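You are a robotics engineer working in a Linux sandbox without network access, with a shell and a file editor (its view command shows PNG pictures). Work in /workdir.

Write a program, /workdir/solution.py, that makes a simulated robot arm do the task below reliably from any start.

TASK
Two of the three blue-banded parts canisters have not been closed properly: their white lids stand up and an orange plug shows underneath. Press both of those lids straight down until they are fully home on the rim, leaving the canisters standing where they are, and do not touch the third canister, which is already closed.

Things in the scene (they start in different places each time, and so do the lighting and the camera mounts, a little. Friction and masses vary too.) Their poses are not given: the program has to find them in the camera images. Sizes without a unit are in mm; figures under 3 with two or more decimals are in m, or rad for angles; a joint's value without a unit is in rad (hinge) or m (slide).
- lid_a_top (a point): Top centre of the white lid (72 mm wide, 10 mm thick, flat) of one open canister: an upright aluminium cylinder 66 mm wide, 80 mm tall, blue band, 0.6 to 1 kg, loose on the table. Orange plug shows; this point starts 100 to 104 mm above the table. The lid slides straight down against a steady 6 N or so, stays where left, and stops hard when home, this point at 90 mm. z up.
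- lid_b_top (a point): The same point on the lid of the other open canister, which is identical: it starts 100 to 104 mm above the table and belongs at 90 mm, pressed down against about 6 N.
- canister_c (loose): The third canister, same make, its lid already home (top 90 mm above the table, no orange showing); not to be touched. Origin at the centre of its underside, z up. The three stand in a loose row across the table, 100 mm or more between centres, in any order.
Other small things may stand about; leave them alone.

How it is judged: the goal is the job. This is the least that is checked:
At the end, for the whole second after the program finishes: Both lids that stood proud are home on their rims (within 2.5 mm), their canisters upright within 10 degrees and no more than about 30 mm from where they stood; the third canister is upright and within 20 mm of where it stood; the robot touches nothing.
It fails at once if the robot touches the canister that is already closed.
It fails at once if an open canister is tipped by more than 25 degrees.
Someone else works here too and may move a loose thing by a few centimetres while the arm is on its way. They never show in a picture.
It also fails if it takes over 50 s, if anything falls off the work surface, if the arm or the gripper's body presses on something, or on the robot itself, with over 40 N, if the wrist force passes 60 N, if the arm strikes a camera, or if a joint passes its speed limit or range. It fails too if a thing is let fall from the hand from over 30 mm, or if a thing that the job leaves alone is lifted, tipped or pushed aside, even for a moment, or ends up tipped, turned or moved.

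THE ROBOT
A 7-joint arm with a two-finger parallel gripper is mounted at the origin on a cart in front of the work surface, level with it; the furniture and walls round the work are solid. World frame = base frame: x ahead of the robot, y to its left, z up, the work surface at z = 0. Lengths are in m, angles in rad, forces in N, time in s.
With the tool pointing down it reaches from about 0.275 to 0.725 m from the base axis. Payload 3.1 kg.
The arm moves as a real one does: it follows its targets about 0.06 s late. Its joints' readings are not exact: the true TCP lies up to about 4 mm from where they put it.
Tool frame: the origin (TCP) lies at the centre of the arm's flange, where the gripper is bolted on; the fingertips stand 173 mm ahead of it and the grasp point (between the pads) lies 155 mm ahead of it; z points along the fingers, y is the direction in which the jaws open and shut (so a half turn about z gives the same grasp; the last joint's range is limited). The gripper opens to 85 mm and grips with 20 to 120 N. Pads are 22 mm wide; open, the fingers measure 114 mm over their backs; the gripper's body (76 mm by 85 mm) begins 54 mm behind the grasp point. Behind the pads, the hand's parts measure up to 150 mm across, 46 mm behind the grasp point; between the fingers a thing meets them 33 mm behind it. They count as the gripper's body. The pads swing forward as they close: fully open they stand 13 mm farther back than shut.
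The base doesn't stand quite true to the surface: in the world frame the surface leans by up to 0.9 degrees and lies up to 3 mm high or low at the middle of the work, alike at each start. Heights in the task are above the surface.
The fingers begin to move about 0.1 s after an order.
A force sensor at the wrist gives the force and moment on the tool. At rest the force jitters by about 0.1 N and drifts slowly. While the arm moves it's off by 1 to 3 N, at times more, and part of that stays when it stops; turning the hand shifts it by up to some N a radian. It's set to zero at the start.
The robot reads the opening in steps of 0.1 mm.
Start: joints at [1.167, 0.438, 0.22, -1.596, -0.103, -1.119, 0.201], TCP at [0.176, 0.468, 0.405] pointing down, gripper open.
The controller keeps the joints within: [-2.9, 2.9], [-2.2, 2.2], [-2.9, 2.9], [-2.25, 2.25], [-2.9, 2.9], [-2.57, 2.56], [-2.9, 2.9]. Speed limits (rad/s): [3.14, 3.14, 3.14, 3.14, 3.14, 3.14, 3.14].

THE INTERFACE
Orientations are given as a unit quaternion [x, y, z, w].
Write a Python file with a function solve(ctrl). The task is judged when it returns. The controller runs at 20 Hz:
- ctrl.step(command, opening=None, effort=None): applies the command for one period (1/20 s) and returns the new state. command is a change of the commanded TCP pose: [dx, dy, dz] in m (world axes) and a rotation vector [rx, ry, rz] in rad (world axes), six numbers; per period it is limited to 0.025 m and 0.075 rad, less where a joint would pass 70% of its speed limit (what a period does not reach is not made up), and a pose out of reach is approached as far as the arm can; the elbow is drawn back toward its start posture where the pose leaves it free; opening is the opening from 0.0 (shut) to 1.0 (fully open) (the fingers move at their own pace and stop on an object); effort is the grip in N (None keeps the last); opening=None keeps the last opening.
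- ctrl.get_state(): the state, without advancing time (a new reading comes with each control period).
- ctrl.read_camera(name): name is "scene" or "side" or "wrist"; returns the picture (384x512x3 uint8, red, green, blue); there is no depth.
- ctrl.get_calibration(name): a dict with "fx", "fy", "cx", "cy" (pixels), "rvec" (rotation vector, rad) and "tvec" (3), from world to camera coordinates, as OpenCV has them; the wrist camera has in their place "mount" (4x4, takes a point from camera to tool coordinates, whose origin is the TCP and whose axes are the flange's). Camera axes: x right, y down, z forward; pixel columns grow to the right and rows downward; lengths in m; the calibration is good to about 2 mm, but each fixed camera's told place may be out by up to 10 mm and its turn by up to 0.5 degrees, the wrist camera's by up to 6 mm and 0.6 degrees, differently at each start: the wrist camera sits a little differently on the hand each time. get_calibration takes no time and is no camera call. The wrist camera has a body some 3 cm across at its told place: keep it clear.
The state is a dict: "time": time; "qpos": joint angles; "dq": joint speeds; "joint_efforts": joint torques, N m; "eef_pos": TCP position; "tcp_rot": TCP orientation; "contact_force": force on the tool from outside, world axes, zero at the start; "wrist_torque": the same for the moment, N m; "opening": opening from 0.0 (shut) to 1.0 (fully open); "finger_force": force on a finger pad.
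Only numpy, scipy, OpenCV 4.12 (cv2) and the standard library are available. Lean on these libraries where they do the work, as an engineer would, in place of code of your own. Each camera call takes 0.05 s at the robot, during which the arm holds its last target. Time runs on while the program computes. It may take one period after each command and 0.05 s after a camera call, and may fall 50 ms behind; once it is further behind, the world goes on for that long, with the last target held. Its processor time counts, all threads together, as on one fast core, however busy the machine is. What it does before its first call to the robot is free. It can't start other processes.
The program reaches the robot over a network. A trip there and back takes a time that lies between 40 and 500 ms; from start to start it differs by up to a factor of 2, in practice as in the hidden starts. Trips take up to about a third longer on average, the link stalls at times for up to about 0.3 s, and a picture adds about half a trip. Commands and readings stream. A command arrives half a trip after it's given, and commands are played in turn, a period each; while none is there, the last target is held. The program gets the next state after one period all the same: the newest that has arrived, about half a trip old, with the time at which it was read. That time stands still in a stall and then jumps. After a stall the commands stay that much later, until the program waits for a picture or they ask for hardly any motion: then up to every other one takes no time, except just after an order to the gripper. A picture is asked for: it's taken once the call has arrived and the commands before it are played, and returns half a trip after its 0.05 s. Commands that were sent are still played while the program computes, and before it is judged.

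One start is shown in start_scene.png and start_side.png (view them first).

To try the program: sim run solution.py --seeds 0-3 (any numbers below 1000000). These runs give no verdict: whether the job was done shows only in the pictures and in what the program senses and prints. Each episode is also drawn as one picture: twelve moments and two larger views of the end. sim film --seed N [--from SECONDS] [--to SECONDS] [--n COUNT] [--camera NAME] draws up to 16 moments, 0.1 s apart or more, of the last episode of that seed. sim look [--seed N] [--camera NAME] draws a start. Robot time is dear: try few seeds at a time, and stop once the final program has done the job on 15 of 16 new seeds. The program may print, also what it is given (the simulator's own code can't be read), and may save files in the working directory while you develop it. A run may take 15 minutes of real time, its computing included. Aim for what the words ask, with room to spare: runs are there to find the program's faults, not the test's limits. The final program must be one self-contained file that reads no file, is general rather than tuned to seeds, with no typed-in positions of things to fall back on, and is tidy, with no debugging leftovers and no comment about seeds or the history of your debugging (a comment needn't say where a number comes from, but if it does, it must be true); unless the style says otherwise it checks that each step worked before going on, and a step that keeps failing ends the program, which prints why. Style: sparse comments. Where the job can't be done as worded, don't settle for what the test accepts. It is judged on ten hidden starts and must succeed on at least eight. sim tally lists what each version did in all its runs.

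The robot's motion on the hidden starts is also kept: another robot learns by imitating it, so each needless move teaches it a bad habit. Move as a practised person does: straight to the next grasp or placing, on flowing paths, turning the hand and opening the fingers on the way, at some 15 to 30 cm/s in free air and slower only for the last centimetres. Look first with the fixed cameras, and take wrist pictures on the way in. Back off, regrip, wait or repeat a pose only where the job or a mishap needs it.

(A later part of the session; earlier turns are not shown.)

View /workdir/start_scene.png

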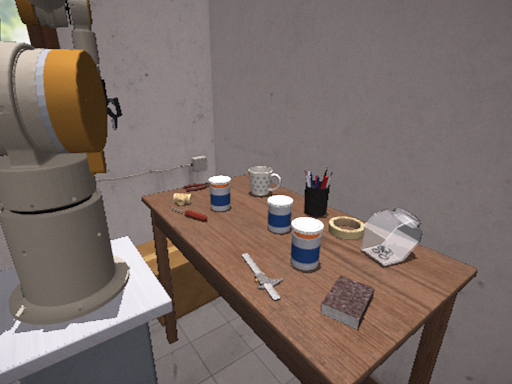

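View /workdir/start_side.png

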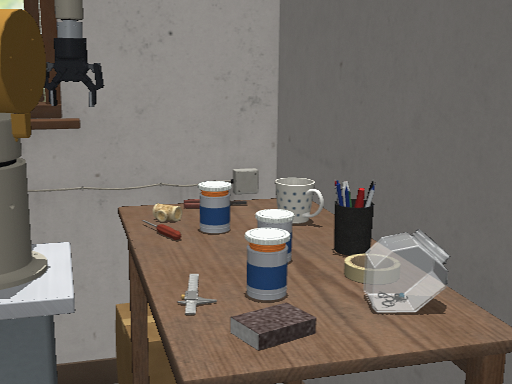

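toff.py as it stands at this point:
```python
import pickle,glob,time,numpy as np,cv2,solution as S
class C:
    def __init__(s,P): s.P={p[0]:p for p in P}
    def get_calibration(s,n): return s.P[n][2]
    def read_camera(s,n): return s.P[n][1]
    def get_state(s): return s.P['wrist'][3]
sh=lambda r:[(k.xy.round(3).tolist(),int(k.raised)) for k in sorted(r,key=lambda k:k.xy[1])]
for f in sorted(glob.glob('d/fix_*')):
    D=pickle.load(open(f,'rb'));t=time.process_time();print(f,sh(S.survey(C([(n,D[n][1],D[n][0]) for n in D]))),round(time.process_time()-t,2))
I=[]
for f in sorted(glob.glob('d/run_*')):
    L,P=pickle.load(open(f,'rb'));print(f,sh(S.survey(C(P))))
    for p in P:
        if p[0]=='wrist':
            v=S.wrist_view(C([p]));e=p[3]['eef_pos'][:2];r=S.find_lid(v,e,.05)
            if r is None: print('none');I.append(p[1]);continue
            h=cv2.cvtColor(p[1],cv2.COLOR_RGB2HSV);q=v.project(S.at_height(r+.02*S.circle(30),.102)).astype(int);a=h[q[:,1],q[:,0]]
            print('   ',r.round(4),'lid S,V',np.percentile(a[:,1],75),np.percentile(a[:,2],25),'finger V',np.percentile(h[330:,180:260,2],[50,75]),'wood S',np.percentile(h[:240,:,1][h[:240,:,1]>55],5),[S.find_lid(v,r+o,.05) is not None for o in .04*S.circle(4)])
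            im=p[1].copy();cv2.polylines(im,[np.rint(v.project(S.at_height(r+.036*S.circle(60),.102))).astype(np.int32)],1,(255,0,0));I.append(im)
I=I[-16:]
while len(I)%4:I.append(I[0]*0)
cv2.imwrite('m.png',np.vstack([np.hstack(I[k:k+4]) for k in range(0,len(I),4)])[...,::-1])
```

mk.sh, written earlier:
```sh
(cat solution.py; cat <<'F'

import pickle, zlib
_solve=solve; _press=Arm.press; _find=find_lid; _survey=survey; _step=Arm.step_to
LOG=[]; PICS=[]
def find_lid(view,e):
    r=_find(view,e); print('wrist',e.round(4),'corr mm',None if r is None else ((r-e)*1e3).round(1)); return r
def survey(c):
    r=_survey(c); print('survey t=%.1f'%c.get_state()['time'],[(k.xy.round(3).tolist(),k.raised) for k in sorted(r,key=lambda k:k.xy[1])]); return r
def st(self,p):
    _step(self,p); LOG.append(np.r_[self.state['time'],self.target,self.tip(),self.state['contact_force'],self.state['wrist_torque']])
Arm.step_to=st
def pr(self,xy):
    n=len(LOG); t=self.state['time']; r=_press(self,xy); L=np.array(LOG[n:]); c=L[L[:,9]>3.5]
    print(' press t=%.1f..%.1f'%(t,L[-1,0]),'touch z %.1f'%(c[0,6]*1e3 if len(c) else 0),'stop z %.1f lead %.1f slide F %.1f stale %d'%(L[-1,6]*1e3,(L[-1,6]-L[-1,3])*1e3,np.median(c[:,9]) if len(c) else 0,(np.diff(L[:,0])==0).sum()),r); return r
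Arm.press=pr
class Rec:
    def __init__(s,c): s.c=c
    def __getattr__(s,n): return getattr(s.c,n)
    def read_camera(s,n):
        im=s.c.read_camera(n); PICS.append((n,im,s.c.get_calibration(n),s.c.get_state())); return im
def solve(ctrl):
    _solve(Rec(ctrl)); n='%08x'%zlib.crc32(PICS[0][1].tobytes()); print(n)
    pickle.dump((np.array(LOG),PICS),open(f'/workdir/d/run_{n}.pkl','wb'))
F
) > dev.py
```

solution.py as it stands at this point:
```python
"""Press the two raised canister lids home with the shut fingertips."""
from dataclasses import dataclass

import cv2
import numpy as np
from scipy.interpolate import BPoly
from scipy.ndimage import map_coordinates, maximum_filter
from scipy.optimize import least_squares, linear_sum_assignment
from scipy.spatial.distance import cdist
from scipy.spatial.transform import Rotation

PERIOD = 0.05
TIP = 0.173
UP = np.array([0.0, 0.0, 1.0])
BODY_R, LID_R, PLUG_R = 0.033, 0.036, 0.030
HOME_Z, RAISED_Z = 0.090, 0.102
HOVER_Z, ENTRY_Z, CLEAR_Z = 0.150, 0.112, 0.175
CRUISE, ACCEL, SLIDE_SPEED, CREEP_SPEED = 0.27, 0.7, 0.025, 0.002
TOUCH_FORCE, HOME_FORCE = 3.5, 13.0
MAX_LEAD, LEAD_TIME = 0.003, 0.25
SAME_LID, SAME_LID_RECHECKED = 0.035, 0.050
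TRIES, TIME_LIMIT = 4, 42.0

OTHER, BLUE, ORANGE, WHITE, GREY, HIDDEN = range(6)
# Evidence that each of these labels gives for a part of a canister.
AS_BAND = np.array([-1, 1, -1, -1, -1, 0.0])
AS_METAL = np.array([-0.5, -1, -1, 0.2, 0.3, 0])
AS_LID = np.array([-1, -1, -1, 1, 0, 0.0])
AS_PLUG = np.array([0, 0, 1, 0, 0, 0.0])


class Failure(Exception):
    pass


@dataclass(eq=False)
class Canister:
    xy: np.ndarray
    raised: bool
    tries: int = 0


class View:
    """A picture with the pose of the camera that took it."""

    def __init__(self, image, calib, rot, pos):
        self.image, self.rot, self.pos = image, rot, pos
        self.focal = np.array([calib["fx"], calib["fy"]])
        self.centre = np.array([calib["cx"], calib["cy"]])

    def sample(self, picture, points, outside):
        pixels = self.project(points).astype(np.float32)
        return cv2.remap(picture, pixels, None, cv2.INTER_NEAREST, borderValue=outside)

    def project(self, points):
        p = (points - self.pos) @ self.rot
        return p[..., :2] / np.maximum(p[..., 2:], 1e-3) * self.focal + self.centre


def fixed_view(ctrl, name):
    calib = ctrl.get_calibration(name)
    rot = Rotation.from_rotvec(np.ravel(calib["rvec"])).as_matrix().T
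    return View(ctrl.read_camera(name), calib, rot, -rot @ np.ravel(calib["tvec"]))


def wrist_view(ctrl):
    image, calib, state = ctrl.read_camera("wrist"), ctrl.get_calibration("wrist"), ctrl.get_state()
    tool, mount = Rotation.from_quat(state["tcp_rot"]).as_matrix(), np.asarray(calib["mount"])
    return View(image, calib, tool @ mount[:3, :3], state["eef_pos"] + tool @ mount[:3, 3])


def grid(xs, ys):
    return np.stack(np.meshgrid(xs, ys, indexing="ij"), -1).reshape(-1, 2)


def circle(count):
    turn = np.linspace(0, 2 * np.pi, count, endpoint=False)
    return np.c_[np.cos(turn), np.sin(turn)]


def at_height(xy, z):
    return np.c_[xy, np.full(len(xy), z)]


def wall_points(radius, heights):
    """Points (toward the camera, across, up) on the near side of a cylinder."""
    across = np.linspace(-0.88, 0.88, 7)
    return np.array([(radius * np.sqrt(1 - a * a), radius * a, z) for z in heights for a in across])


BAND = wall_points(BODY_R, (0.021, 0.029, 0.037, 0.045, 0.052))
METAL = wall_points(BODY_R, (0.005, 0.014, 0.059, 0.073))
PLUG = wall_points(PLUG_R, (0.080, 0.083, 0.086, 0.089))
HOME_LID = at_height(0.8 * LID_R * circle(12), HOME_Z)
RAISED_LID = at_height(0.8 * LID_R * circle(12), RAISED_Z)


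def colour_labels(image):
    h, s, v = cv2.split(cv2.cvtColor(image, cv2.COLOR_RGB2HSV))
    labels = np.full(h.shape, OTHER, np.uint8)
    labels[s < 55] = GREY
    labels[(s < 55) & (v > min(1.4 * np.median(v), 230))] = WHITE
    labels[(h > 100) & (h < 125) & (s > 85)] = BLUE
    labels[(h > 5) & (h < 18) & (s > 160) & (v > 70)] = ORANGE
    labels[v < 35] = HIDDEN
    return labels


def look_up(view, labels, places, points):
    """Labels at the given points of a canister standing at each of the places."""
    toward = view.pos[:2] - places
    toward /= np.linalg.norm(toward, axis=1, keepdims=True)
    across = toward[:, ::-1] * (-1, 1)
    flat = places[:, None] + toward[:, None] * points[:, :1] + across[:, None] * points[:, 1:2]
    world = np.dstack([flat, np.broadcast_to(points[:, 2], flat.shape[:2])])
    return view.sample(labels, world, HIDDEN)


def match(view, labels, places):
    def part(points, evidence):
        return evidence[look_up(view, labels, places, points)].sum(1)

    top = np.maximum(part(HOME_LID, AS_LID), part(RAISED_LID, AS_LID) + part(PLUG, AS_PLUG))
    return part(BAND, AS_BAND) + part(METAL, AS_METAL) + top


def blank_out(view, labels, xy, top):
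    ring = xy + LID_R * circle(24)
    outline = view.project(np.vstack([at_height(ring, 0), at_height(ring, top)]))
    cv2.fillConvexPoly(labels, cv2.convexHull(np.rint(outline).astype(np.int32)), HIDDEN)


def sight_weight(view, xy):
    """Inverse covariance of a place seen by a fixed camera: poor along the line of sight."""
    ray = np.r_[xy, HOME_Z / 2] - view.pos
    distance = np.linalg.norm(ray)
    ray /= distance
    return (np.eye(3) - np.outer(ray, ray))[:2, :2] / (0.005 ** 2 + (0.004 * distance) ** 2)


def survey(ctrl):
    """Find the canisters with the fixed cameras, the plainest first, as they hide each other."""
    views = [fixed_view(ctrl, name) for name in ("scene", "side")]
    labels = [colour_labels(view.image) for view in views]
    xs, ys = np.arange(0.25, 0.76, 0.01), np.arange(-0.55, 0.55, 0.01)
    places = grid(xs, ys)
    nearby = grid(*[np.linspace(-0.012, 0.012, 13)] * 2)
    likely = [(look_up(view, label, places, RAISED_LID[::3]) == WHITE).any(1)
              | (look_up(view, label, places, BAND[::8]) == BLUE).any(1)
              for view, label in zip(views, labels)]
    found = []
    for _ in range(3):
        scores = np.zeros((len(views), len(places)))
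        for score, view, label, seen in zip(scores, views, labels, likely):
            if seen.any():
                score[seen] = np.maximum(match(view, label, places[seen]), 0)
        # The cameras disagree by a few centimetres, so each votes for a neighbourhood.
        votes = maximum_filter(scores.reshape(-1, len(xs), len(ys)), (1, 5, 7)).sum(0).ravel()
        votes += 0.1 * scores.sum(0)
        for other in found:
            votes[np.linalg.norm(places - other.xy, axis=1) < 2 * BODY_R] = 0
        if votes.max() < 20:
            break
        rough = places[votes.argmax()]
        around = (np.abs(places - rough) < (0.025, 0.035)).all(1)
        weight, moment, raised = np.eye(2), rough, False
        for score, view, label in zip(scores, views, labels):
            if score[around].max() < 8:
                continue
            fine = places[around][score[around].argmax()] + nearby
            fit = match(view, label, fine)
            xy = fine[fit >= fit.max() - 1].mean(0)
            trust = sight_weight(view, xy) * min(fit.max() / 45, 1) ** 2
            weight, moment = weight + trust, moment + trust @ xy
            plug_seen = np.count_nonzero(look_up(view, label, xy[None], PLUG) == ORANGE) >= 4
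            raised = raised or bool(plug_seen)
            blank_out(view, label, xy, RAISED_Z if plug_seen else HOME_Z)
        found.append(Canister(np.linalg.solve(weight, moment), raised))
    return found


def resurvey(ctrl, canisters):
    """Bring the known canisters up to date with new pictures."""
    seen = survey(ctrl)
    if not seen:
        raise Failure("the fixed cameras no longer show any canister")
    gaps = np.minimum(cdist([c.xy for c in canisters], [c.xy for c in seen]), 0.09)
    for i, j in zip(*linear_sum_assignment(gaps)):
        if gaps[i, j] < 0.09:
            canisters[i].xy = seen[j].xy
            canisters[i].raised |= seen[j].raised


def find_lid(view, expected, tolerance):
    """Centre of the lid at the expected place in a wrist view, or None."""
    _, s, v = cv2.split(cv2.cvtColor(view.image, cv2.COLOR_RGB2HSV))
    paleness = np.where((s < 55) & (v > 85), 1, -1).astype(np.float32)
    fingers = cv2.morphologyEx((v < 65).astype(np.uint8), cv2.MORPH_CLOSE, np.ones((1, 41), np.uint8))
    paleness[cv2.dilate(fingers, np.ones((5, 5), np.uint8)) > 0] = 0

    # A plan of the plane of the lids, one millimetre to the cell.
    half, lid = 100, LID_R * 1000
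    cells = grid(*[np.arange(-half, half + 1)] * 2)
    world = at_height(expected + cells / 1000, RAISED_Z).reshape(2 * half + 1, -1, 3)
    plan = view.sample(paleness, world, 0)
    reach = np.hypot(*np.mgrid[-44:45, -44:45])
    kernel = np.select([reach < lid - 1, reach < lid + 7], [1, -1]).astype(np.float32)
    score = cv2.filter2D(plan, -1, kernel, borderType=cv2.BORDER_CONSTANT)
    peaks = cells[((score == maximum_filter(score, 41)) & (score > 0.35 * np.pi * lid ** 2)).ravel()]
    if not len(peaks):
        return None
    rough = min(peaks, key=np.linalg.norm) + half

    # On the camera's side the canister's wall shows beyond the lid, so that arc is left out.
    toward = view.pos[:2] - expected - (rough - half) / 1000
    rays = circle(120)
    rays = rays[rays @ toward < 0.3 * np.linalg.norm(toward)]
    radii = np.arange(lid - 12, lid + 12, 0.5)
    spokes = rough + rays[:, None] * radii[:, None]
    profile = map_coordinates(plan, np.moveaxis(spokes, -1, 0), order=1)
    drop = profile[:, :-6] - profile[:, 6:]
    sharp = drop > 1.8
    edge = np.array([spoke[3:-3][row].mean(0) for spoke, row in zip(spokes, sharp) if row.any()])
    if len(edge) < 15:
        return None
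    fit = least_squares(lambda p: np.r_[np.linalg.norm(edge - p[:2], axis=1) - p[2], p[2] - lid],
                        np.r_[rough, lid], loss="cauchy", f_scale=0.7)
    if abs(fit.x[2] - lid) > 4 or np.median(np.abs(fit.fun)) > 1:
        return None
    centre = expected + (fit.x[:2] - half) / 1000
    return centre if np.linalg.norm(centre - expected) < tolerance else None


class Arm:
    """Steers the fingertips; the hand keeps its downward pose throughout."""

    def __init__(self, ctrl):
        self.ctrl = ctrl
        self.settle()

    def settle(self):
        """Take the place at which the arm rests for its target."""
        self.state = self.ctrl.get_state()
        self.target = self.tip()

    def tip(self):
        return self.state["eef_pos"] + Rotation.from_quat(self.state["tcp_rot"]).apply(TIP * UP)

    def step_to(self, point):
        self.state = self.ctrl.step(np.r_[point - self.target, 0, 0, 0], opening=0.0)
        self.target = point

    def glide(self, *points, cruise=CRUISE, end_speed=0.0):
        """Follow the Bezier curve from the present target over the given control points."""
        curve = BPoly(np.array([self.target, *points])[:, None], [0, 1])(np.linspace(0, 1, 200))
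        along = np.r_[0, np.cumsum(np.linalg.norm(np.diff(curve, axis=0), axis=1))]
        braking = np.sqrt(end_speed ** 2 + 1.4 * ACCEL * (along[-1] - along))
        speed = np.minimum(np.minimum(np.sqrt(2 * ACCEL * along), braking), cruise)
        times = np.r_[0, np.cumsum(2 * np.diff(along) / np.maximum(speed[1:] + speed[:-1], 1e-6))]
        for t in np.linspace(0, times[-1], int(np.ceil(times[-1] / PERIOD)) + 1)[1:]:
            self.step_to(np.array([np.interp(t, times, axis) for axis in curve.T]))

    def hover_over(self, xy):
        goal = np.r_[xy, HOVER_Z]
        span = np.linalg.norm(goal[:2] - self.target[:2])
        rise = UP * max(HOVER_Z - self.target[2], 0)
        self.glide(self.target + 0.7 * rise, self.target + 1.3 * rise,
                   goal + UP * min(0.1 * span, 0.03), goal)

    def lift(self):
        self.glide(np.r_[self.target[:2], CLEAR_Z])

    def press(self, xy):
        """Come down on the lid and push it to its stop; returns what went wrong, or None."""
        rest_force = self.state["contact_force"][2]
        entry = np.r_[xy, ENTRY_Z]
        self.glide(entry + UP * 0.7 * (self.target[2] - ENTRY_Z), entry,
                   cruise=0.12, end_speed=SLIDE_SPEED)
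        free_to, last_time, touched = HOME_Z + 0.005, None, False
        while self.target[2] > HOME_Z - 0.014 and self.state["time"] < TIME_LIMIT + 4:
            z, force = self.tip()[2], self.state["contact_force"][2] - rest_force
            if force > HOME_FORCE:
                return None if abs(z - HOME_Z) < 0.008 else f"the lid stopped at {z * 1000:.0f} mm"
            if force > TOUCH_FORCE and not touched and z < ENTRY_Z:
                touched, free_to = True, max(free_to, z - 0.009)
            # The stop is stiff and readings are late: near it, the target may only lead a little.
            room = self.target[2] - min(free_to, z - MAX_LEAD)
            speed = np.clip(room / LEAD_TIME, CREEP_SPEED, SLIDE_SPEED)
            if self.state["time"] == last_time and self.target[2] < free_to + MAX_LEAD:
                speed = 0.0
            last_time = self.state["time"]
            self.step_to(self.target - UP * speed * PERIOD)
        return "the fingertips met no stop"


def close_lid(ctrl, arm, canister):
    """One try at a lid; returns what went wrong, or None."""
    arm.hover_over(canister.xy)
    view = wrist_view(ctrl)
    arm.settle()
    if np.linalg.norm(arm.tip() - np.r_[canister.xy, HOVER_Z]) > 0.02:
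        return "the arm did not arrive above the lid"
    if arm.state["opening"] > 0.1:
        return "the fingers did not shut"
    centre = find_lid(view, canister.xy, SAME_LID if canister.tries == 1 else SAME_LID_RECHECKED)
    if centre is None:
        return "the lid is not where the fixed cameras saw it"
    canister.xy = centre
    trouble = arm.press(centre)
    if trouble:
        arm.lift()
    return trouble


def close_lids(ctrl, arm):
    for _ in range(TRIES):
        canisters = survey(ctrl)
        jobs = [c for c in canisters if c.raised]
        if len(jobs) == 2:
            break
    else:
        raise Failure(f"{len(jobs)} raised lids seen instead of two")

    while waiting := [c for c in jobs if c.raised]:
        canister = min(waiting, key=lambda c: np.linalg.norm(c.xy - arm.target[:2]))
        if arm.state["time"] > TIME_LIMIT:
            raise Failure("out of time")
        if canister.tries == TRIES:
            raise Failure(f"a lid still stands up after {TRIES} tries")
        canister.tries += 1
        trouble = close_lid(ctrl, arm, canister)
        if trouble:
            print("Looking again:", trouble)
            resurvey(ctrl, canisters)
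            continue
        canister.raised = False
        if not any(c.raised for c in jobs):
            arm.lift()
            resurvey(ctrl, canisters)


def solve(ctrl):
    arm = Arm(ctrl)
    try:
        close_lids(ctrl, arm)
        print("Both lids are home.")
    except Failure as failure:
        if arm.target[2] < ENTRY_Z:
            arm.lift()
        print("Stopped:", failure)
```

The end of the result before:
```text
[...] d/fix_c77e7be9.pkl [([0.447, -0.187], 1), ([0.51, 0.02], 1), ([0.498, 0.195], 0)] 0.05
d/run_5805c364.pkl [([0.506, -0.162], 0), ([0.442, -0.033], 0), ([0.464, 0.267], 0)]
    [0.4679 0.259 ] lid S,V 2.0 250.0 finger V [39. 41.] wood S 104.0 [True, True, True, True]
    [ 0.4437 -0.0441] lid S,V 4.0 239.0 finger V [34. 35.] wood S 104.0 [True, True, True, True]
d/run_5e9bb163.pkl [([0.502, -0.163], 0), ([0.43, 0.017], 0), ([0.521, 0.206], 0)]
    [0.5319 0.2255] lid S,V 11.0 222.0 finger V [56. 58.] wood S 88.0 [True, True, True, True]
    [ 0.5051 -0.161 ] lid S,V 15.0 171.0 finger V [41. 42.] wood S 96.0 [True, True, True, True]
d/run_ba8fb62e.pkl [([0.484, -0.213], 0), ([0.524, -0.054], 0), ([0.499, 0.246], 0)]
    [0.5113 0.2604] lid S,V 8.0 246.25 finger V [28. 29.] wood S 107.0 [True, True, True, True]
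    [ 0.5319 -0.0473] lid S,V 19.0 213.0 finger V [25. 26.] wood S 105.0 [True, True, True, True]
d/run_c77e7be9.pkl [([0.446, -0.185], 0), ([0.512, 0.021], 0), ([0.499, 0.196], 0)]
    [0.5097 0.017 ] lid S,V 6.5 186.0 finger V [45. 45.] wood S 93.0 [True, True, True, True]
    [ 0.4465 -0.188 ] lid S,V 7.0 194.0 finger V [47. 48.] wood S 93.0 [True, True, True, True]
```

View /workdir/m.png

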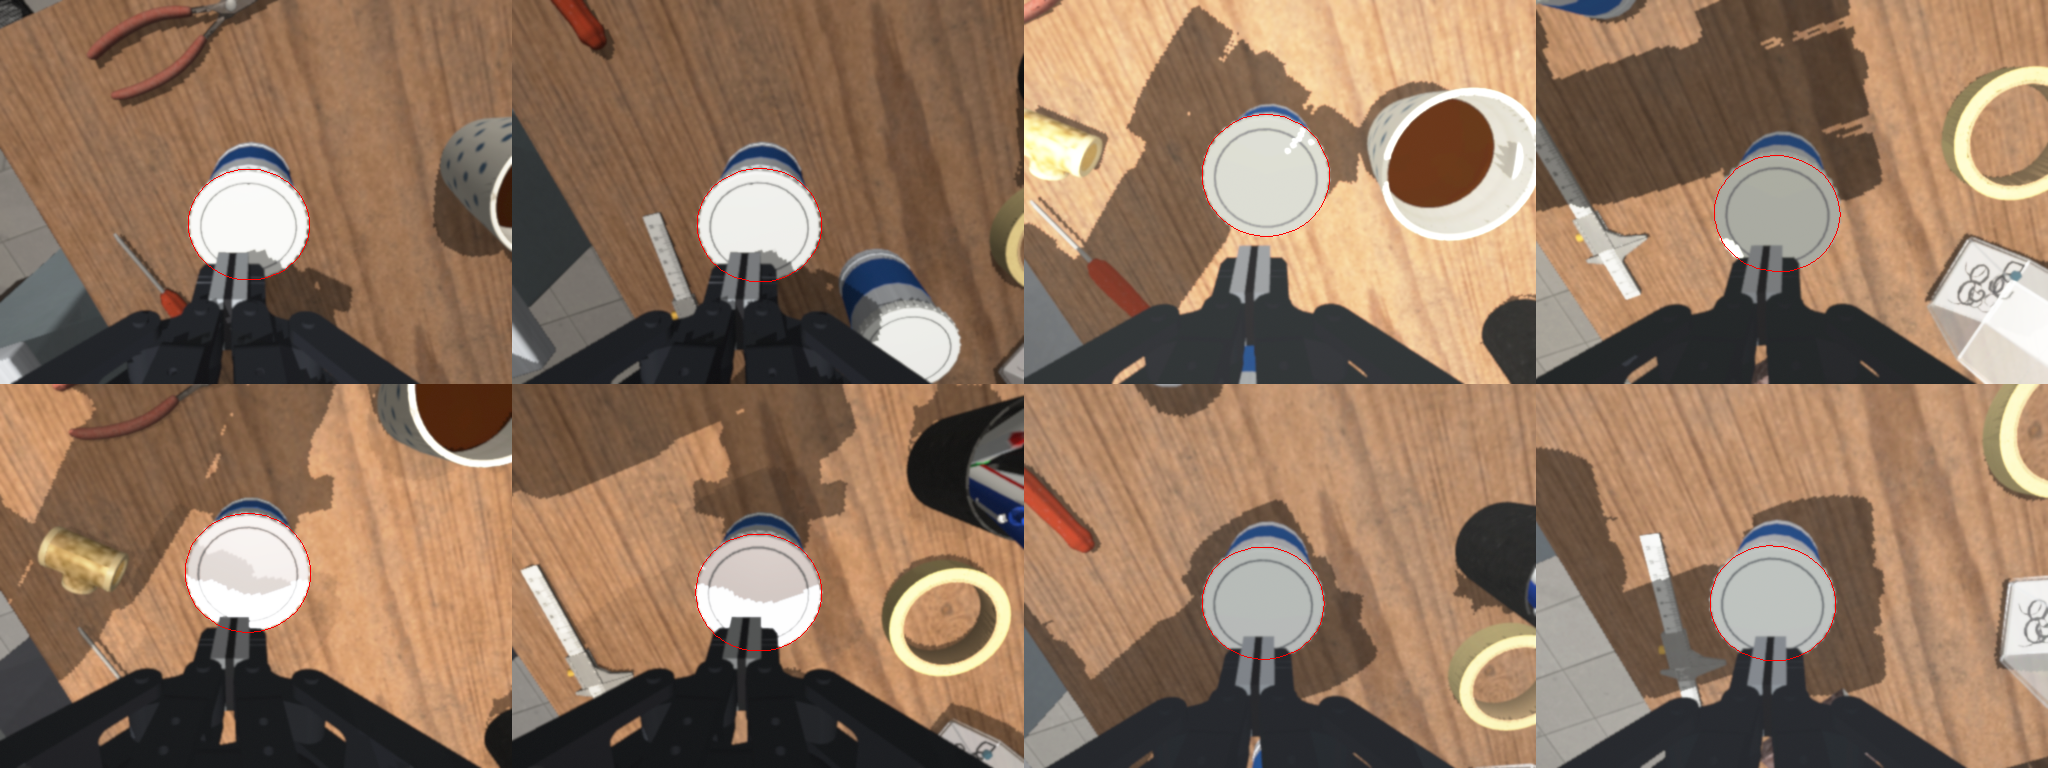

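```bash
cd /workdir; python3 - <<'E'
s=open('solution.py').read()
def R(a,b):
    global s
    assert s.count(a)==1,a
    s=s.replace(a,b)
R("""    _, s, v = cv2.split(cv2.cvtColor(view.image, cv2.COLOR_RGB2HSV))
    paleness = np.where((s < 55) & (v > 85), 1, -1).astype(np.float32)
    fingers = cv2.morphologyEx((v < 65).astype(np.uint8), cv2.MORPH_CLOSE, np.ones((1, 41), np.uint8))
""","""    h, s, v = cv2.split(cv2.cvtColor(view.image, cv2.COLOR_RGB2HSV))
    paleness = np.where(s < 48, 1, -1).astype(np.float32)
    wood = (h < 30) & (s > 70)
    dark = ((v < 90) & ~wood).astype(np.uint8)
    fingers = cv2.morphologyEx(dark, cv2.MORPH_CLOSE, np.ones((1, 41), np.uint8))
""")
R("""    if trouble:
        arm.lift()
    return trouble
""","""    if trouble:
        arm.lift()
    else:
        print(f"Lid at {centre.round(3)} pressed to its stop at {arm.tip()[2] * 1000:.1f} mm.")
    return trouble
""")
open('solution.py','w').write(s)
E
python3 toff.py | grep lid; sh mk.sh; (cat dev.py; cat <<'E'
_sv=survey; N=[0]
def survey(c):
    r=_sv(c); N[0]+=1
    if N[0]==1:
        J=sorted([k for k in r if k.raised],key=lambda k:-k.xy[1])
        J[0].xy=J[0].xy+[.035,-.035]; J[1].xy=J[1].xy+[0,.028]
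    return r
E
) > dev2.py; sim run dev2.py --seeds 6-7
```

```text
    [0.4679 0.259 ] lid S,V 2.0 250.0 finger V [39. 41.] wood S 104.0 [True, True, True, True]
    [ 0.4437 -0.044 ] lid S,V 4.0 239.0 finger V [34. 35.] wood S 104.0 [True, True, True, True]
    [0.5319 0.2255] lid S,V 11.0 222.0 finger V [56. 58.] wood S 88.0 [True, True, True, True]
    [ 0.505  -0.1611] lid S,V 15.0 171.0 finger V [41. 42.] wood S 96.0 [True, True, True, True]
    [0.5112 0.2603] lid S,V 8.0 246.25 finger V [28. 29.] wood S 107.0 [True, True, True, True]
    [ 0.5319 -0.0473] lid S,V 19.0 213.0 finger V [25. 26.] wood S 105.0 [True, True, True, True]
    [0.5097 0.017 ] lid S,V 7.0 186.0 finger V [45. 45.] wood S 93.0 [True, True, True, True]
    [ 0.4465 -0.1878] lid S,V 7.0 194.0 finger V [47. 48.] wood S 93.0 [True, True, True, True]
seed 6: ran (14.87 s, 0.26 s of it while the program computed)
  peaks (forces smoothed over 0.04 s; joint_speed as a share of its limit): {'wrist_N': 31.28, 'joint_speed': 0.18}
  printed:
    survey t=0.6 [([0.484, -0.153], True), ([0.452, 0.007], False), ([0.52, 0.229], True)]
    wrist [0.555  0.1937] corr mm None
    Looking again: the lid is not where the fixed cameras saw it
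    survey t=3.8 [([0.484, -0.154], True), ([0.452, 0.007], False), ([0.52, 0.229], True)]
    wrist [0.5204 0.2291] corr mm [ -3.7 -13.8]
     press t=4.7..7.5 touch z 100.8 stop z 88.7 lead 1.9 slide F 5.9 stale 0 None
    Lid at [0.517 0.215] pressed to its stop at 88.7 mm.
    wrist [ 0.4837 -0.1537] corr mm [ -4.2 -14.4]
     press t=9.8..12.0 touch z 102.1 stop z 92.2 lead 1.9 slide F 6.2 stale 0 None
    Lid at [ 0.479 -0.168] pressed to its stop at 92.2 mm.
    survey t=13.5 [([0.486, -0.153], False), ([0.452, 0.007], False), ([0.519, 0.229], False)]
    Both lids are home.
    bccf235b
seed 7: ran (14.41 s, 0.24 s of it while the program computed)
  peaks (forces smoothed over 0.04 s; joint_speed as a share of its limit): {'wrist_N': 29.29, 'joint_speed': 0.2}
  printed:
    survey t=0.4 [([0.426, -0.242], False), ([0.492, -0.002], True), ([0.425, 0.204], True)]
    wrist [0.4603 0.1692] corr mm None
    Looking again: the lid is not where the fixed cameras saw it
    survey t=3.2 [([0.426, -0.242], False), ([0.492, -0.001], True), ([0.426, 0.207], True)]
    wrist [0.4265 0.2065] corr mm [8.  8.2]
     press t=4.0..6.6 touch z 98.6 stop z 88.3 lead 1.6 slide F 6.0 stale 0 None
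    Lid at [0.434 0.215] pressed to its stop at 88.3 mm.
    wrist [ 0.4922 -0.0009] corr mm [7.7 4.5]
     press t=8.3..11.6 touch z 104.1 stop z 90.6 lead 2.3 slide F 5.9 stale 4 None
    Lid at [0.5   0.004] pressed to its stop at 90.6 mm.
    survey t=13.1 [([0.426, -0.242], False), ([0.491, -0.003], False), ([0.425, 0.204], False)]
    Both lids are home.
    96b71e30
seed 6 drawn, picture: /workdir/pics/film_16_6.png
seed 7 drawn, picture: /workdir/pics/film_16_7.png
2 run
```

```bash
cd /workdir; python3 - <<'E'
s=open('solution.py').read()
a='''raised lids seen instead of two")

'''
assert s.count(a)==1
s=s.replace(a,a[:-1]+'''    print("Raised lids seen at", *(c.xy.round(3) for c in jobs))

''')
open('solution.py','w').write(s)
E
sim run solution.py --seeds 100-107
```

```text
seed 100: ran (12.35 s)
  peaks (forces smoothed over 0.04 s; joint_speed as a share of its limit): {'wrist_N': 32.83, 'joint_speed': 0.18}
  printed:
    Raised lids seen at [ 0.472 -0.046] [0.522 0.23 ]
    Lid at [0.527 0.246] pressed to its stop at 88.5 mm.
    Lid at [ 0.472 -0.04 ] pressed to its stop at 90.8 mm.
    Both lids are home.
seed 101: ran (14.45 s)
  peaks (forces smoothed over 0.04 s; joint_speed as a share of its limit): {'wrist_N': 29.13, 'joint_speed': 0.18}
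  printed:
    Raised lids seen at [0.511 0.233] [ 0.531 -0.176]
    Lid at [0.525 0.248] pressed to its stop at 88.5 mm.
    Lid at [ 0.538 -0.18 ] pressed to its stop at 92.7 mm.
    Both lids are home.
seed 102: ran (12.98 s)
  peaks (forces smoothed over 0.04 s; joint_speed as a share of its limit): {'wrist_N': 30.95, 'joint_speed': 0.22}
  printed:
    Raised lids seen at [ 0.536 -0.235] [ 0.485 -0.005]
    Lid at [0.493 0.007] pressed to its stop at 90.5 mm.
    Lid at [ 0.541 -0.227] pressed to its stop at 93.2 mm.
    Both lids are home.
seed 103: ran (13.78 s)
  peaks (forces smoothed over 0.04 s; joint_speed as a share of its limit): {'wrist_N': 31.65, 'joint_speed': 0.2}
  printed:
    Raised lids seen at [ 0.451 -0.216] [0.439 0.186]
    Lid at [0.458 0.202] pressed to its stop at 88.5 mm.
    Lid at [ 0.463 -0.217] pressed to its stop at 92.7 mm.
    Both lids are home.
seed 104: ran (13.52 s)
  peaks (forces smoothed over 0.04 s; joint_speed as a share of its limit): {'wrist_N': 30.96, 'joint_speed': 0.21}
  printed:
    Raised lids seen at [0.501 0.027] [ 0.466 -0.234]
    Lid at [0.51  0.036] pressed to its stop at 90.3 mm.
    Lid at [ 0.473 -0.234] pressed to its stop at 93.0 mm.
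    Both lids are home.
seed 105: ran (11.23 s)
  peaks (forces smoothed over 0.04 s; joint_speed as a share of its limit): {'wrist_N': 26.44, 'joint_speed': 0.19}
  printed:
    Raised lids seen at [0.477 0.024] [0.471 0.184]
    Lid at [0.477 0.184] pressed to its stop at 88.8 mm.
    Lid at [0.478 0.018] pressed to its stop at 90.4 mm.
    Both lids are home.
seed 106: ran (14.42 s)
  peaks (forces smoothed over 0.04 s; joint_speed as a share of its limit): {'wrist_N': 40.71, 'joint_speed': 0.2}
  printed:
    Raised lids seen at [0.435 0.151] [ 0.529 -0.034]
    Lid at [0.442 0.16 ] pressed to its stop at 88.8 mm.
    Lid at [ 0.531 -0.036] pressed to its stop at 91.2 mm.
    Both lids are home.
seed 107: ran (13.85 s)
  peaks (forces smoothed over 0.04 s; joint_speed as a share of its limit): {'wrist_N': 36.32, 'joint_speed': 0.18}
  printed:
    Raised lids seen at [ 0.452 -0.012] [0.495 0.222]
    Looking again: the lid is not where the fixed cameras saw it
    Lid at [0.512 0.255] pressed to its stop at 88.3 mm.
    Lid at [0.464 0.012] pressed to its stop at 90.3 mm.
    Both lids are home.
seed 100 drawn, picture: /workdir/pics/film_24_100.png
seed 101 drawn, picture: /workdir/pics/film_24_101.png
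seed 102 drawn, picture: /workdir/pics/film_24_102.png
seed 103 drawn, picture: /workdir/pics/film_24_103.png
seed 104 drawn, picture: /workdir/pics/film_24_104.png
seed 105 drawn, picture: /workdir/pics/film_24_105.png
seed 106 drawn, picture: /workdir/pics/film_24_106.png
seed 107 drawn, picture: /workdir/pics/film_24_107.png
8 run
```

```bash
cd /workdir; sh mk.sh; sim run dev.py --seeds 106-107 | tee o.txt; python3 - <<'E'
import re,pickle,numpy as np
np.set_printoptions(precision=1,suppress=True,linewidth=150)
for n in re.findall(r'^\s+([0-9a-f]{8})$',open('o.txt').read(),re.M):
    L,P=pickle.load(open(f'd/run_{n}.pkl','rb'));i=L[:,9].argmax();print(n)
    for r in L[i-28:i+4]: print('%.2f'%r[0],'%.1f %.1f'%(r[3]*1e3,r[6]*1e3),r[7:10])
E
```

View /workdir/pics/film_24_107.png

```text
seed 106: ran (14.73 s, 0.13 s of it while the program computed)
  peaks (forces smoothed over 0.04 s; joint_speed as a share of its limit): {'wrist_N': 42.86, 'joint_speed': 0.2}
  printed:
    survey t=0.5 [([0.451, -0.228], False), ([0.529, -0.034], True), ([0.435, 0.151], True)]
    Raised lids seen at [0.435 0.151] [ 0.529 -0.034]
    wrist [0.4349 0.151 ] corr mm [7.1 9.3]
     press t=3.0..6.6 touch z 101.7 stop z 88.8 lead 2.3 slide F 6.1 stale 4 None
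    Lid at [0.442 0.16 ] pressed to its stop at 88.8 mm.
    wrist [ 0.5293 -0.0335] corr mm [ 1.8 -2.2]
     press t=8.6..11.8 touch z 100.8 stop z 91.2 lead 2.5 slide F 6.0 stale 0 None
    Lid at [ 0.531 -0.036] pressed to its stop at 91.2 mm.
    survey t=13.4 [([0.451, -0.228], False), ([0.534, -0.031], False), ([0.434, 0.151], False)]
    Both lids are home.
    66bd94c3
seed 107: ran (17.91 s, 0.21 s of it while the program computed)
  peaks (forces smoothed over 0.04 s; joint_speed as a share of its limit): {'wrist_N': 36.53, 'joint_speed': 0.18}
  printed:
    survey t=0.5 [([0.439, -0.267], False), ([0.452, -0.012], True), ([0.495, 0.222], True)]
    Raised lids seen at [ 0.452 -0.012] [0.495 0.222]
    wrist [0.4948 0.2215] corr mm None
    Looking again: the lid is not where the fixed cameras saw it
    survey t=3.4 [([0.439, -0.267], False), ([0.451, -0.012], True), ([0.493, 0.219], True)]
    wrist [0.4934 0.2192] corr mm [18.8 36.3]
     press t=3.9..11.0 touch z 100.6 stop z 88.3 lead 3.6 slide F 5.8 stale 0 None
    Lid at [0.512 0.255] pressed to its stop at 88.3 mm.
    wrist [ 0.4513 -0.0119] corr mm [12.8 23.9]
     press t=12.9..15.2 touch z 103.6 stop z 90.3 lead 1.3 slide F 6.0 stale 0 None
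    Lid at [0.464 0.012] pressed to its stop at 90.3 mm.
    survey t=16.5 [([0.439, -0.267], False), ([0.451, -0.013], False), ([0.497, 0.222], False)]
    Both lids are home.
    d5834c4e
seed 106 drawn, picture: /workdir/pics/film_26_106.png
seed 107 drawn, picture: /workdir/pics/film_26_107.png
2 run
66bd94c3
5.73 90.4 92.4 [-0.  -2.9  6.1]
5.78 90.2 92.2 [ 0.  -3.   6.3]
5.83 90.0 92.0 [ 0.2 -3.   6.1]
5.88 89.8 91.7 [-0.  -3.1  6.2]
5.93 89.6 91.5 [ 0.2 -3.   6.1]
5.98 89.4 91.2 [ 0.2 -3.   6.2]
6.03 89.1 91.0 [-0.  -2.9  6.2]
6.08 88.9 90.7 [ 0.3 -3.   6.2]
6.13 88.7 90.5 [ 0.4 -3.2  6.3]
6.18 88.4 90.3 [ 0.6 -3.2  6.2]
6.23 88.2 90.1 [ 0.6 -3.3  6.2]
6.28 88.0 89.9 [ 0.3 -3.2  6.1]
6.33 87.8 89.7 [ 0.5 -3.2  6.1]
6.38 87.5 89.5 [ 0.3 -3.   6. ]
6.43 87.3 89.3 [ 0.2 -3.1  6. ]
6.48 87.1 89.0 [ 0.4 -3.1  6.2]
6.53 86.9 88.9 [-0.6 -2.8 10. ]
6.58 86.7 88.8 [-1.1 -2.8 13. ]
6.63 86.5 88.8 [-2.2 -2.6 16.1]
6.68 87.4 88.8 [-3.1 -2.7 19.5]
6.73 89.9 88.7 [-3.8 -2.3 22.4]
6.78 94.0 88.7 [-4.5 -2.3 25.6]
6.83 99.8 88.7 [-5.4 -1.9 28.5]
6.88 107.3 88.6 [-6.2 -2.  31.7]
6.93 116.0 88.6 [-6.9 -1.9 34.7]
6.98 125.3 88.6 [-7.8 -1.7 37.8]
7.03 134.0 88.6 [-8.6 -1.8 40.7]
7.08 141.0 88.5 [-8.8 -1.7 41.6]
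7.13 146.4 88.5 [-8.9 -2.1 42.4]
7.18 150.5 88.6 [-5.1 -2.6 30.5]
7.23 153.8 89.3 [ 0.4  1.  -1. ]
7.28 156.4 92.6 [-2.4 -0.4 -2.2]
d5834c4e
13.95 100.7 104.9 [0.8 0.1 0.1]
14.00 99.6 103.6 [0.2 0.7 5.3]
14.05 98.7 102.5 [-0.   1.1  6.1]
14.10 97.9 101.2 [-0.2  0.4  6.1]
14.15 97.4 100.0 [-0.3  1.   6.6]
14.20 96.9 98.8 [-0.1  0.9  6.4]
14.25 96.5 97.8 [-0.   0.6  5.9]
14.30 96.2 97.1 [-0.1  0.6  6. ]
14.35 95.8 96.5 [-0.   0.7  6. ]
14.40 95.3 96.1 [-0.1  0.4  5.7]
14.45 94.9 95.7 [-0.3  0.4  5.8]
14.50 94.4 95.4 [-0.   0.6  5.9]
14.55 94.0 95.0 [-0.2  1.   6.1]
14.60 93.6 94.6 [-0.1  0.9  6. ]
14.65 93.2 94.1 [0.1 0.6 6. ]
14.69 92.8 93.7 [0.  0.7 5.8]
14.75 92.4 93.3 [0.1 0.8 6.1]
14.80 92.0 92.9 [-0.   0.7  6.1]
14.85 91.5 92.5 [0.2 1.  5.9]
14.90 91.1 92.0 [0.  0.9 5.9]
14.95 90.7 91.6 [-0.2  1.   6.1]
15.00 90.3 91.2 [0.2 0.7 5.9]
15.05 89.9 90.8 [0.1 0.7 6.2]
15.10 89.5 90.4 [-0.2  1.2 10.4]
15.15 89.0 90.3 [-2.   2.2 16.5]
15.20 89.9 90.2 [-3.5  2.7 23.4]
15.25 92.3 90.2 [-4.9  3.5 28.1]
15.30 96.4 90.1 [-6.3  4.  34.4]
15.35 102.1 90.1 [-6.7  4.2 36.4]
15.40 109.4 90.1 [-6.7  4.3 35.8]
15.45 118.4 90.2 [-0.9  3.2 19.2]
15.49 128.8 91.0 [ 1.4  1.2 -0. ]
```

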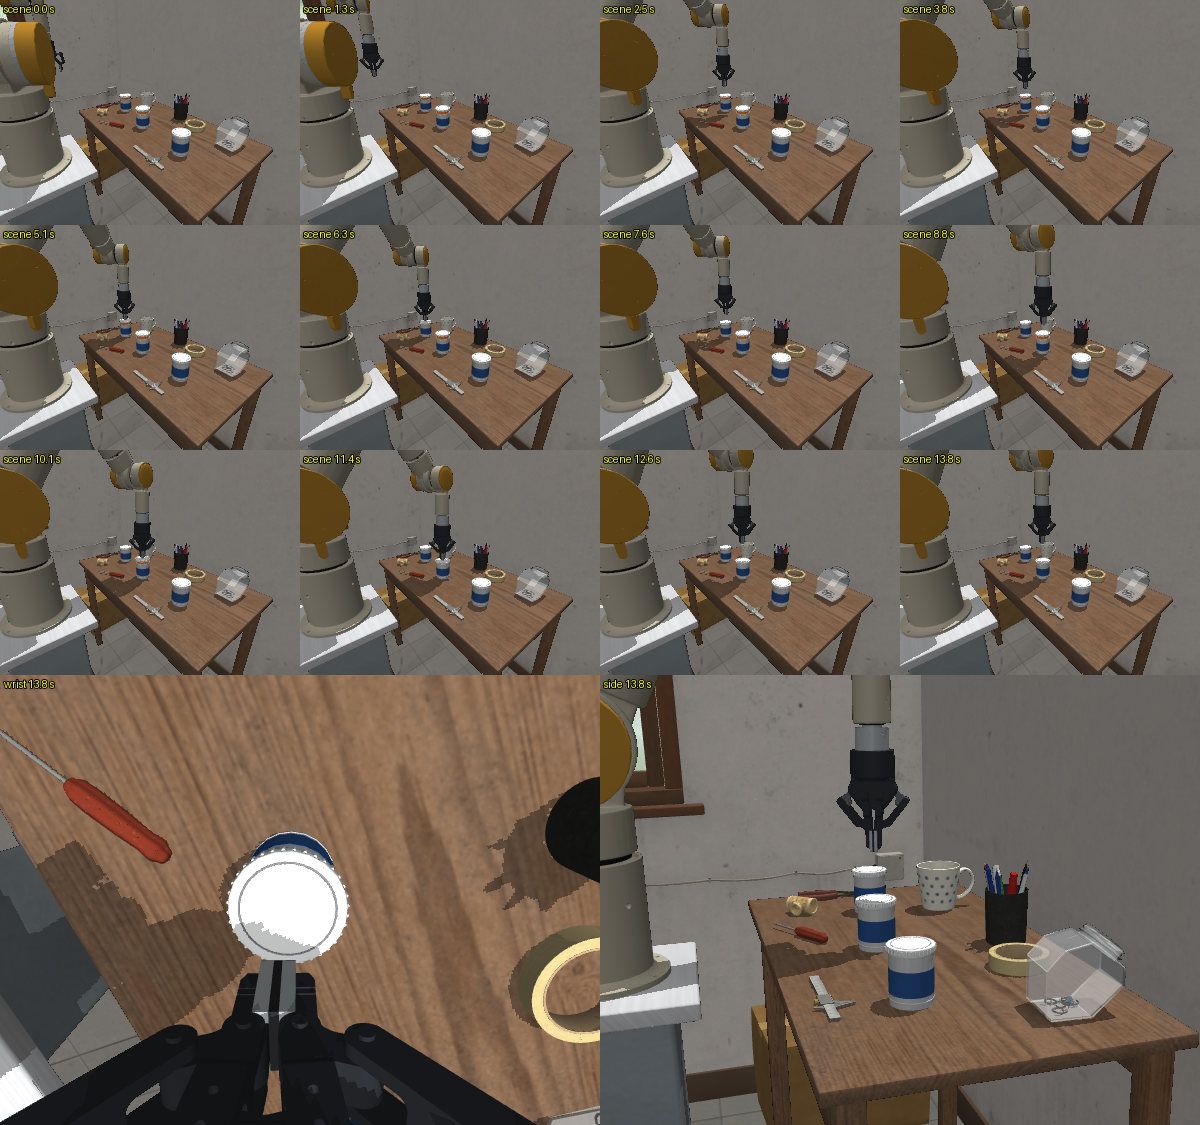

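```bash
cd /workdir; python3 - <<'E'
s=open('solution.py').read()
def R(a,b):
    global s
    assert s.count(a)==1,a
    s=s.replace(a,b)
R("""CRUISE, ACCEL, SLIDE_SPEED, CREEP_SPEED = 0.27, 0.7, 0.025, 0.002
TOUCH_FORCE, HOME_FORCE = 3.5, 13.0
""","""CRUISE, ACCEL = 0.27, 0.7
SLIDE_SPEED, SEAT_SPEEDS = 0.025, (0.003, 0.0055)
TOUCH_FORCE, HOME_FORCE = 3.5, 12.0
""")
R("SAME_LID, SAME_LID_RECHECKED = 0.035, 0.050\n","")
R("""        self.settle()

    def settle(self):
        \"\"\"Take the place at which the arm rests for its target.\"\"\"
        self.state = self.ctrl.get_state()
        self.target = self.tip()
""","""        self.state = ctrl.get_state()
        self.target = self.tip()
        self.aligned = False
        self.pauses_due = 0

    def look(self):
        view = wrist_view(self.ctrl)
        self.state, self.pauses_due = self.ctrl.get_state(), 0
        # The arm starts a little off its target and is only true to it once it has travelled.
        if not self.aligned:
            self.target, self.aligned = self.tip(), True
        return view
""")
R("""        self.state = self.ctrl.step(np.r_[point - self.target, 0, 0, 0], opening=0.0)
        self.target = point
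""","""        state = self.ctrl.step(np.r_[point - self.target, 0, 0, 0], opening=0.0)
        # Each stalled period leaves a command queued, which two idle ones clear.
        if state["time"] == self.state["time"]:
            self.pauses_due += 2
        self.state, self.target = state, point
""")
R("free_to, last_time, touched = HOME_Z + 0.005, None, False","free_to, touched = HOME_Z + 0.005, False")
R("""            room = self.target[2] - min(free_to, z - MAX_LEAD)
            speed = np.clip(room / LEAD_TIME, CREEP_SPEED, SLIDE_SPEED)
            if self.state["time"] == last_time and self.target[2] < free_to + MAX_LEAD:
                speed = 0.0
            last_time = self.state["time"]
""","""            seating = np.clip((self.target[2] - z + MAX_LEAD) / LEAD_TIME, *SEAT_SPEEDS)
            speed = np.clip((self.target[2] - free_to) / LEAD_TIME, seating, SLIDE_SPEED)
            if self.pauses_due and self.target[2] < free_to + MAX_LEAD:
                speed, self.pauses_due = 0.0, self.pauses_due - 1
""")
R("def close_lid(ctrl, arm, canister):","""def lid_tolerance(canister, canisters):
    \"\"\"How far from its expected place a lid may be without risk of being a neighbour's.\"\"\"
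    gap = min(np.linalg.norm(c.xy - canister.xy) for c in canisters if c is not canister)
    return np.clip(gap - 0.100, 0.035 if canister.tries == 1 else 0.050, 0.060)


def close_lid(arm, canister, canisters):""")
R("""    view = wrist_view(ctrl)
    arm.settle()
""","""    view = arm.look()
""")
R("SAME_LID if canister.tries == 1 else SAME_LID_RECHECKED","lid_tolerance(canister, canisters)")
R("close_lid(ctrl, arm, canister)","close_lid(arm, canister, canisters)")
R("half, lid = 100,","half, lid = 110,")
open('solution.py','w').write(s)
E
sh mk.sh; sim run dev.py --seeds 106-107
(cat dev.py; cat <<'E'
_f2=find_lid; N=[0]
def find_lid(v,e,t):
    r=_f2(v,e,t); N[0]+=1
    return r+{1:[.03,0],2:[-.062,0]}.get(N[0],[0,0])
E
) > dev2.py; sim run dev2.py --seeds 3
```

```text
seed 106: ran (14.28 s, 0.13 s of it while the program computed)
  peaks (forces smoothed over 0.04 s; joint_speed as a share of its limit): {'wrist_N': 41.9, 'joint_speed': 0.2}
  printed:
    survey t=0.5 [([0.451, -0.228], False), ([0.529, -0.034], True), ([0.435, 0.151], True)]
    Raised lids seen at [0.435 0.151] [ 0.529 -0.034]
    wrist [0.4349 0.151 ] corr mm [7.1 9.3]
     press t=3.0..6.9 touch z 101.7 stop z 88.8 lead 2.2 slide F 6.1 stale 4 None
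    Lid at [0.442 0.16 ] pressed to its stop at 88.8 mm.
    wrist [ 0.5293 -0.0335] corr mm [ 1.9 -2.3]
     press t=8.9..11.4 touch z 101.6 stop z 91.2 lead 1.8 slide F 6.0 stale 0 None
    Lid at [ 0.531 -0.036] pressed to its stop at 91.2 mm.
    survey t=12.9 [([0.451, -0.228], False), ([0.533, -0.031], False), ([0.434, 0.149], False)]
    Both lids are home.
    66bd94c3
seed 107: ran (13.47 s, 0.14 s of it while the program computed)
  peaks (forces smoothed over 0.04 s; joint_speed as a share of its limit): {'wrist_N': 26.3, 'joint_speed': 0.18}
  printed:
    survey t=0.5 [([0.439, -0.267], False), ([0.452, -0.012], True), ([0.495, 0.222], True)]
    Raised lids seen at [ 0.452 -0.012] [0.495 0.222]
    wrist [0.4948 0.2215] corr mm [18.4 36.6]
     press t=2.8..6.1 touch z 100.4 stop z 88.3 lead 1.7 slide F 5.8 stale 0 None
    Lid at [0.513 0.258] pressed to its stop at 88.3 mm.
    wrist [ 0.4516 -0.0116] corr mm [12.5 23.5]
     press t=8.0..10.7 touch z 103.1 stop z 90.4 lead 1.3 slide F 5.7 stale 0 None
    Lid at [0.464 0.012] pressed to its stop at 90.4 mm.
    survey t=12.1 [([0.439, -0.267], False), ([0.451, -0.013], False), ([0.496, 0.219], False)]
    Both lids are home.
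    d5834c4e
seed 106 drawn, picture: /workdir/pics/film_28_106.png
seed 107 drawn, picture: /workdir/pics/film_28_107.png
2 run
seed 3: ran (21.67 s, 0.16 s of it while the program computed)
  peaks (forces smoothed over 0.04 s; joint_speed as a share of its limit): {'wrist_N': 27.92, 'joint_speed': 0.18}
  printed:
    survey t=0.6 [([0.502, -0.162], True), ([0.43, 0.017], False), ([0.52, 0.204], True)]
    Raised lids seen at [ 0.502 -0.162] [0.52  0.204]
    wrist [0.5203 0.2042] corr mm [11.4 21.4]
     press t=3.0..6.3 touch z 99.7 stop z 88.5 lead 2.1 slide F 5.5 stale 0 None
    Lid at [0.562 0.226] pressed to its stop at 88.5 mm.
    wrist [ 0.5016 -0.1621] corr mm [3.1 0.5]
     press t=8.8..14.1 touch z 0.0 stop z 76.6 lead 0.8 slide F 0.0 stale 0 the fingertips met no stop
    Looking again: the fingertips met no stop
    survey t=15.5 [([0.502, -0.163], True), ([0.43, 0.017], False), ([0.52, 0.206], False)]
    wrist [ 0.5018 -0.1627] corr mm [2.1 0.5]
     press t=16.5..18.9 touch z 103.4 stop z 92.3 lead 1.8 slide F 5.7 stale 0 None
    Lid at [ 0.504 -0.162] pressed to its stop at 92.3 mm.
    survey t=20.3 [([0.502, -0.163], False), ([0.43, 0.017], False), ([0.52, 0.206], False)]
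    Both lids are home.
    5e9bb163
seed 3 drawn, picture: /workdir/pics/film_29_3.png
1 run
```

```bash
cd /workdir; python3 - <<'E'
import pickle,numpy as np
np.set_printoptions(precision=1,suppress=True,linewidth=150)
L,P=pickle.load(open('d/run_66bd94c3.pkl','rb'));i=L[:,9].argmax()
for k,r in enumerate(L[:i+4]):
    if r[0]>2.4: print(k,'%.3f'%r[0],'%.1f %.1f'%(r[3]*1e3,r[6]*1e3),r[9].round(1))
E
```

```text
37 2.442 154.3 179.3 0.5
38 2.492 152.2 176.4 0.4
39 2.542 150.6 173.6 -0.3
40 2.592 150.0 170.9 0.2
41 3.083 153.7 154.4 0.6
42 3.133 151.7 154.3 0.2
43 3.183 148.1 154.4 0.3
44 3.233 142.9 154.4 0.2
45 3.283 137.3 154.1 1.0
46 3.333 131.7 152.6 1.2
47 3.383 125.9 149.1 0.8
48 3.433 120.7 143.8 -0.0
49 3.442 116.7 142.9 -0.2
50 3.442 113.8 142.9 -0.2
51 3.442 112.0 142.9 -0.2
52 3.442 110.8 142.9 -0.2
53 3.442 109.5 142.9 -0.2
54 3.733 108.2 123.3 1.4
55 3.783 107.0 122.3 -1.1
56 3.833 105.8 123.0 0.7
57 3.883 104.5 122.5 1.7
58 3.933 103.2 119.2 0.7
59 3.983 102.0 115.0 -0.9
60 4.033 100.7 112.0 -0.3
61 4.083 99.6 110.2 -0.6
62 4.133 98.7 109.2 -0.1
63 4.183 97.9 108.3 0.3
64 4.233 97.9 107.1 0.1
65 4.283 97.9 105.8 0.5
66 4.333 97.9 104.4 0.5
67 4.383 97.9 103.0 0.4
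68 4.433 97.9 101.7 6.1
69 4.483 97.9 100.7 6.4
70 4.533 97.9 99.5 6.1
71 4.583 97.9 98.5 6.0
72 4.633 97.4 97.8 5.8
73 4.683 96.9 97.5 5.4
74 4.733 96.5 97.5 4.4
75 4.783 96.2 97.4 6.0
76 4.833 95.9 97.3 6.3
77 4.883 95.7 97.2 6.0
78 4.933 95.4 97.2 6.2
79 4.983 95.1 97.1 6.0
80 5.033 94.9 97.0 6.2
81 5.083 94.8 96.8 6.0
82 5.133 94.6 96.7 5.9
83 5.183 94.4 96.5 6.2
84 5.233 94.2 96.1 6.2
85 5.283 94.0 95.8 6.1
86 5.333 93.7 95.5 6.2
87 5.383 93.5 95.2 6.1
88 5.433 93.2 95.0 6.0
89 5.483 93.0 94.7 5.7
90 5.533 92.7 94.6 5.9
91 5.583 92.5 94.4 6.0
92 5.633 92.3 94.2 6.0
93 5.683 92.1 94.0 6.0
94 5.733 91.9 93.8 6.0
95 5.783 91.6 93.6 6.2
96 5.833 91.4 93.3 6.1
97 5.883 91.2 93.1 6.2
98 5.933 91.0 92.8 6.1
99 5.983 90.7 92.6 6.2
100 6.033 90.5 92.3 6.2
101 6.083 90.3 92.1 6.3
102 6.133 90.0 91.9 6.3
103 6.183 89.8 91.7 6.2
104 6.233 89.6 91.5 6.2
105 6.283 89.4 91.2 6.0
106 6.333 89.1 91.0 6.1
107 6.383 88.9 90.8 6.0
108 6.433 88.7 90.6 6.0
109 6.483 88.5 90.3 6.2
110 6.533 88.2 90.1 5.7
111 6.583 88.0 89.9 6.0
112 6.633 87.8 89.6 5.8
113 6.683 87.5 89.4 5.8
114 6.733 87.3 89.2 5.9
115 6.783 87.1 88.9 6.0
116 6.833 86.9 88.9 10.4
117 6.883 86.7 88.8 14.1
118 6.933 87.5 88.8 16.7
119 6.983 90.0 88.8 20.2
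120 7.033 94.2 88.7 23.4
121 7.083 100.0 88.7 26.6
122 7.133 107.4 88.7 29.9
123 7.183 116.1 88.6 33.3
124 7.233 125.4 88.6 36.5
125 7.283 134.1 88.6 39.7
126 7.333 141.1 88.6 40.8
127 7.383 146.4 88.5 41.5
128 7.433 150.6 88.6 30.0
129 7.483 153.8 89.4 -0.5
130 7.533 156.4 92.7 -1.6
```

```bash
cd /workdir; python3 - <<'E'
s=open('solution.py').read()
def R(a,b):
    global s
    assert s.count(a)==1,a
    s=s.replace(a,b)
R("""        self.pauses_due = 0

""","""        self.pauses_due = 0
        self.opening_order = 0.0

""")
R("""0, 0, 0], opening=0.0)
""","""0, 0, 0], opening=self.opening_order)
        self.opening_order = None
""")
open('solution.py','w').write(s)
E
sh mk.sh; sim run dev.py --seeds 106
```

```text
seed 106: ran (14.28 s, 0.13 s of it while the program computed)
  peaks (forces smoothed over 0.04 s; joint_speed as a share of its limit): {'wrist_N': 41.9, 'joint_speed': 0.2}
  printed:
    survey t=0.5 [([0.451, -0.228], False), ([0.529, -0.034], True), ([0.435, 0.151], True)]
    Raised lids seen at [0.435 0.151] [ 0.529 -0.034]
    wrist [0.4349 0.151 ] corr mm [7.1 9.3]
     press t=3.0..6.9 touch z 101.7 stop z 88.8 lead 2.2 slide F 6.1 stale 4 None
    Lid at [0.442 0.16 ] pressed to its stop at 88.8 mm.
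    wrist [ 0.5293 -0.0335] corr mm [ 1.9 -2.3]
     press t=8.9..11.4 touch z 101.6 stop z 91.2 lead 1.8 slide F 6.0 stale 0 None
    Lid at [ 0.531 -0.036] pressed to its stop at 91.2 mm.
    survey t=12.9 [([0.451, -0.228], False), ([0.533, -0.031], False), ([0.434, 0.149], False)]
    Both lids are home.
    66bd94c3
seed 106 drawn, picture: /workdir/pics/film_30_106.png
1 run
```

```bash
cd /workdir; python3 - <<'E'
s=open('solution.py').read()
def R(a,b):
    global s
    assert s.count(a)==1,a
    s=s.replace(a,b)
R("""        self.pauses_due = 0
        self.opening_order = 0.0
""","""        self.backlog = 0
""")
R("""opening=self.opening_order)
        self.opening_order = None
        # Each stalled period leaves a command queued, which two idle ones clear.
        if state["time"] == self.state["time"]:
            self.pauses_due += 2
""","""opening=0.0)
        if state["time"] == self.state["time"]:
            self.backlog += 1
""")
R("self.state, self.pauses_due =","self.state, self.backlog =")
R("""            if self.pauses_due and self.target[2] < free_to + MAX_LEAD:
                speed, self.pauses_due = 0.0, self.pauses_due - 1
""","")
R("""            z, force = self.tip()[2],""","""            # A stall leaves commands queued; waiting for a picture lets them play out.
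            if self.backlog > 1 and self.target[2] < free_to + MAX_LEAD:
                self.look()
            z, force = self.tip()[2],""")
open('solution.py','w').write(s)
E
sh mk.sh; sim run dev.py --seeds 106
```

```text
seed 106: ran (13.53 s, 0.13 s of it while the program computed)
  peaks (forces smoothed over 0.04 s; joint_speed as a share of its limit): {'wrist_N': 29.56, 'joint_speed': 0.2}
  printed:
    survey t=0.5 [([0.451, -0.228], False), ([0.529, -0.034], True), ([0.435, 0.151], True)]
    Raised lids seen at [0.435 0.151] [ 0.529 -0.034]
    wrist [0.4349 0.151 ] corr mm [7.1 9.3]
     press t=3.0..6.5 touch z 97.5 stop z 88.8 lead 1.2 slide F 6.1 stale 4 None
    Lid at [0.442 0.16 ] pressed to its stop at 88.8 mm.
    wrist [ 0.5293 -0.0335] corr mm [ 1.9 -2.2]
     press t=8.2..10.7 touch z 100.8 stop z 91.2 lead 1.8 slide F 6.1 stale 0 None
    Lid at [ 0.531 -0.036] pressed to its stop at 91.2 mm.
    survey t=12.2 [([0.451, -0.228], False), ([0.533, -0.031], False), ([0.434, 0.151], False)]
    Both lids are home.
    66bd94c3
seed 106 drawn, picture: /workdir/pics/film_31_106.png
1 run
```

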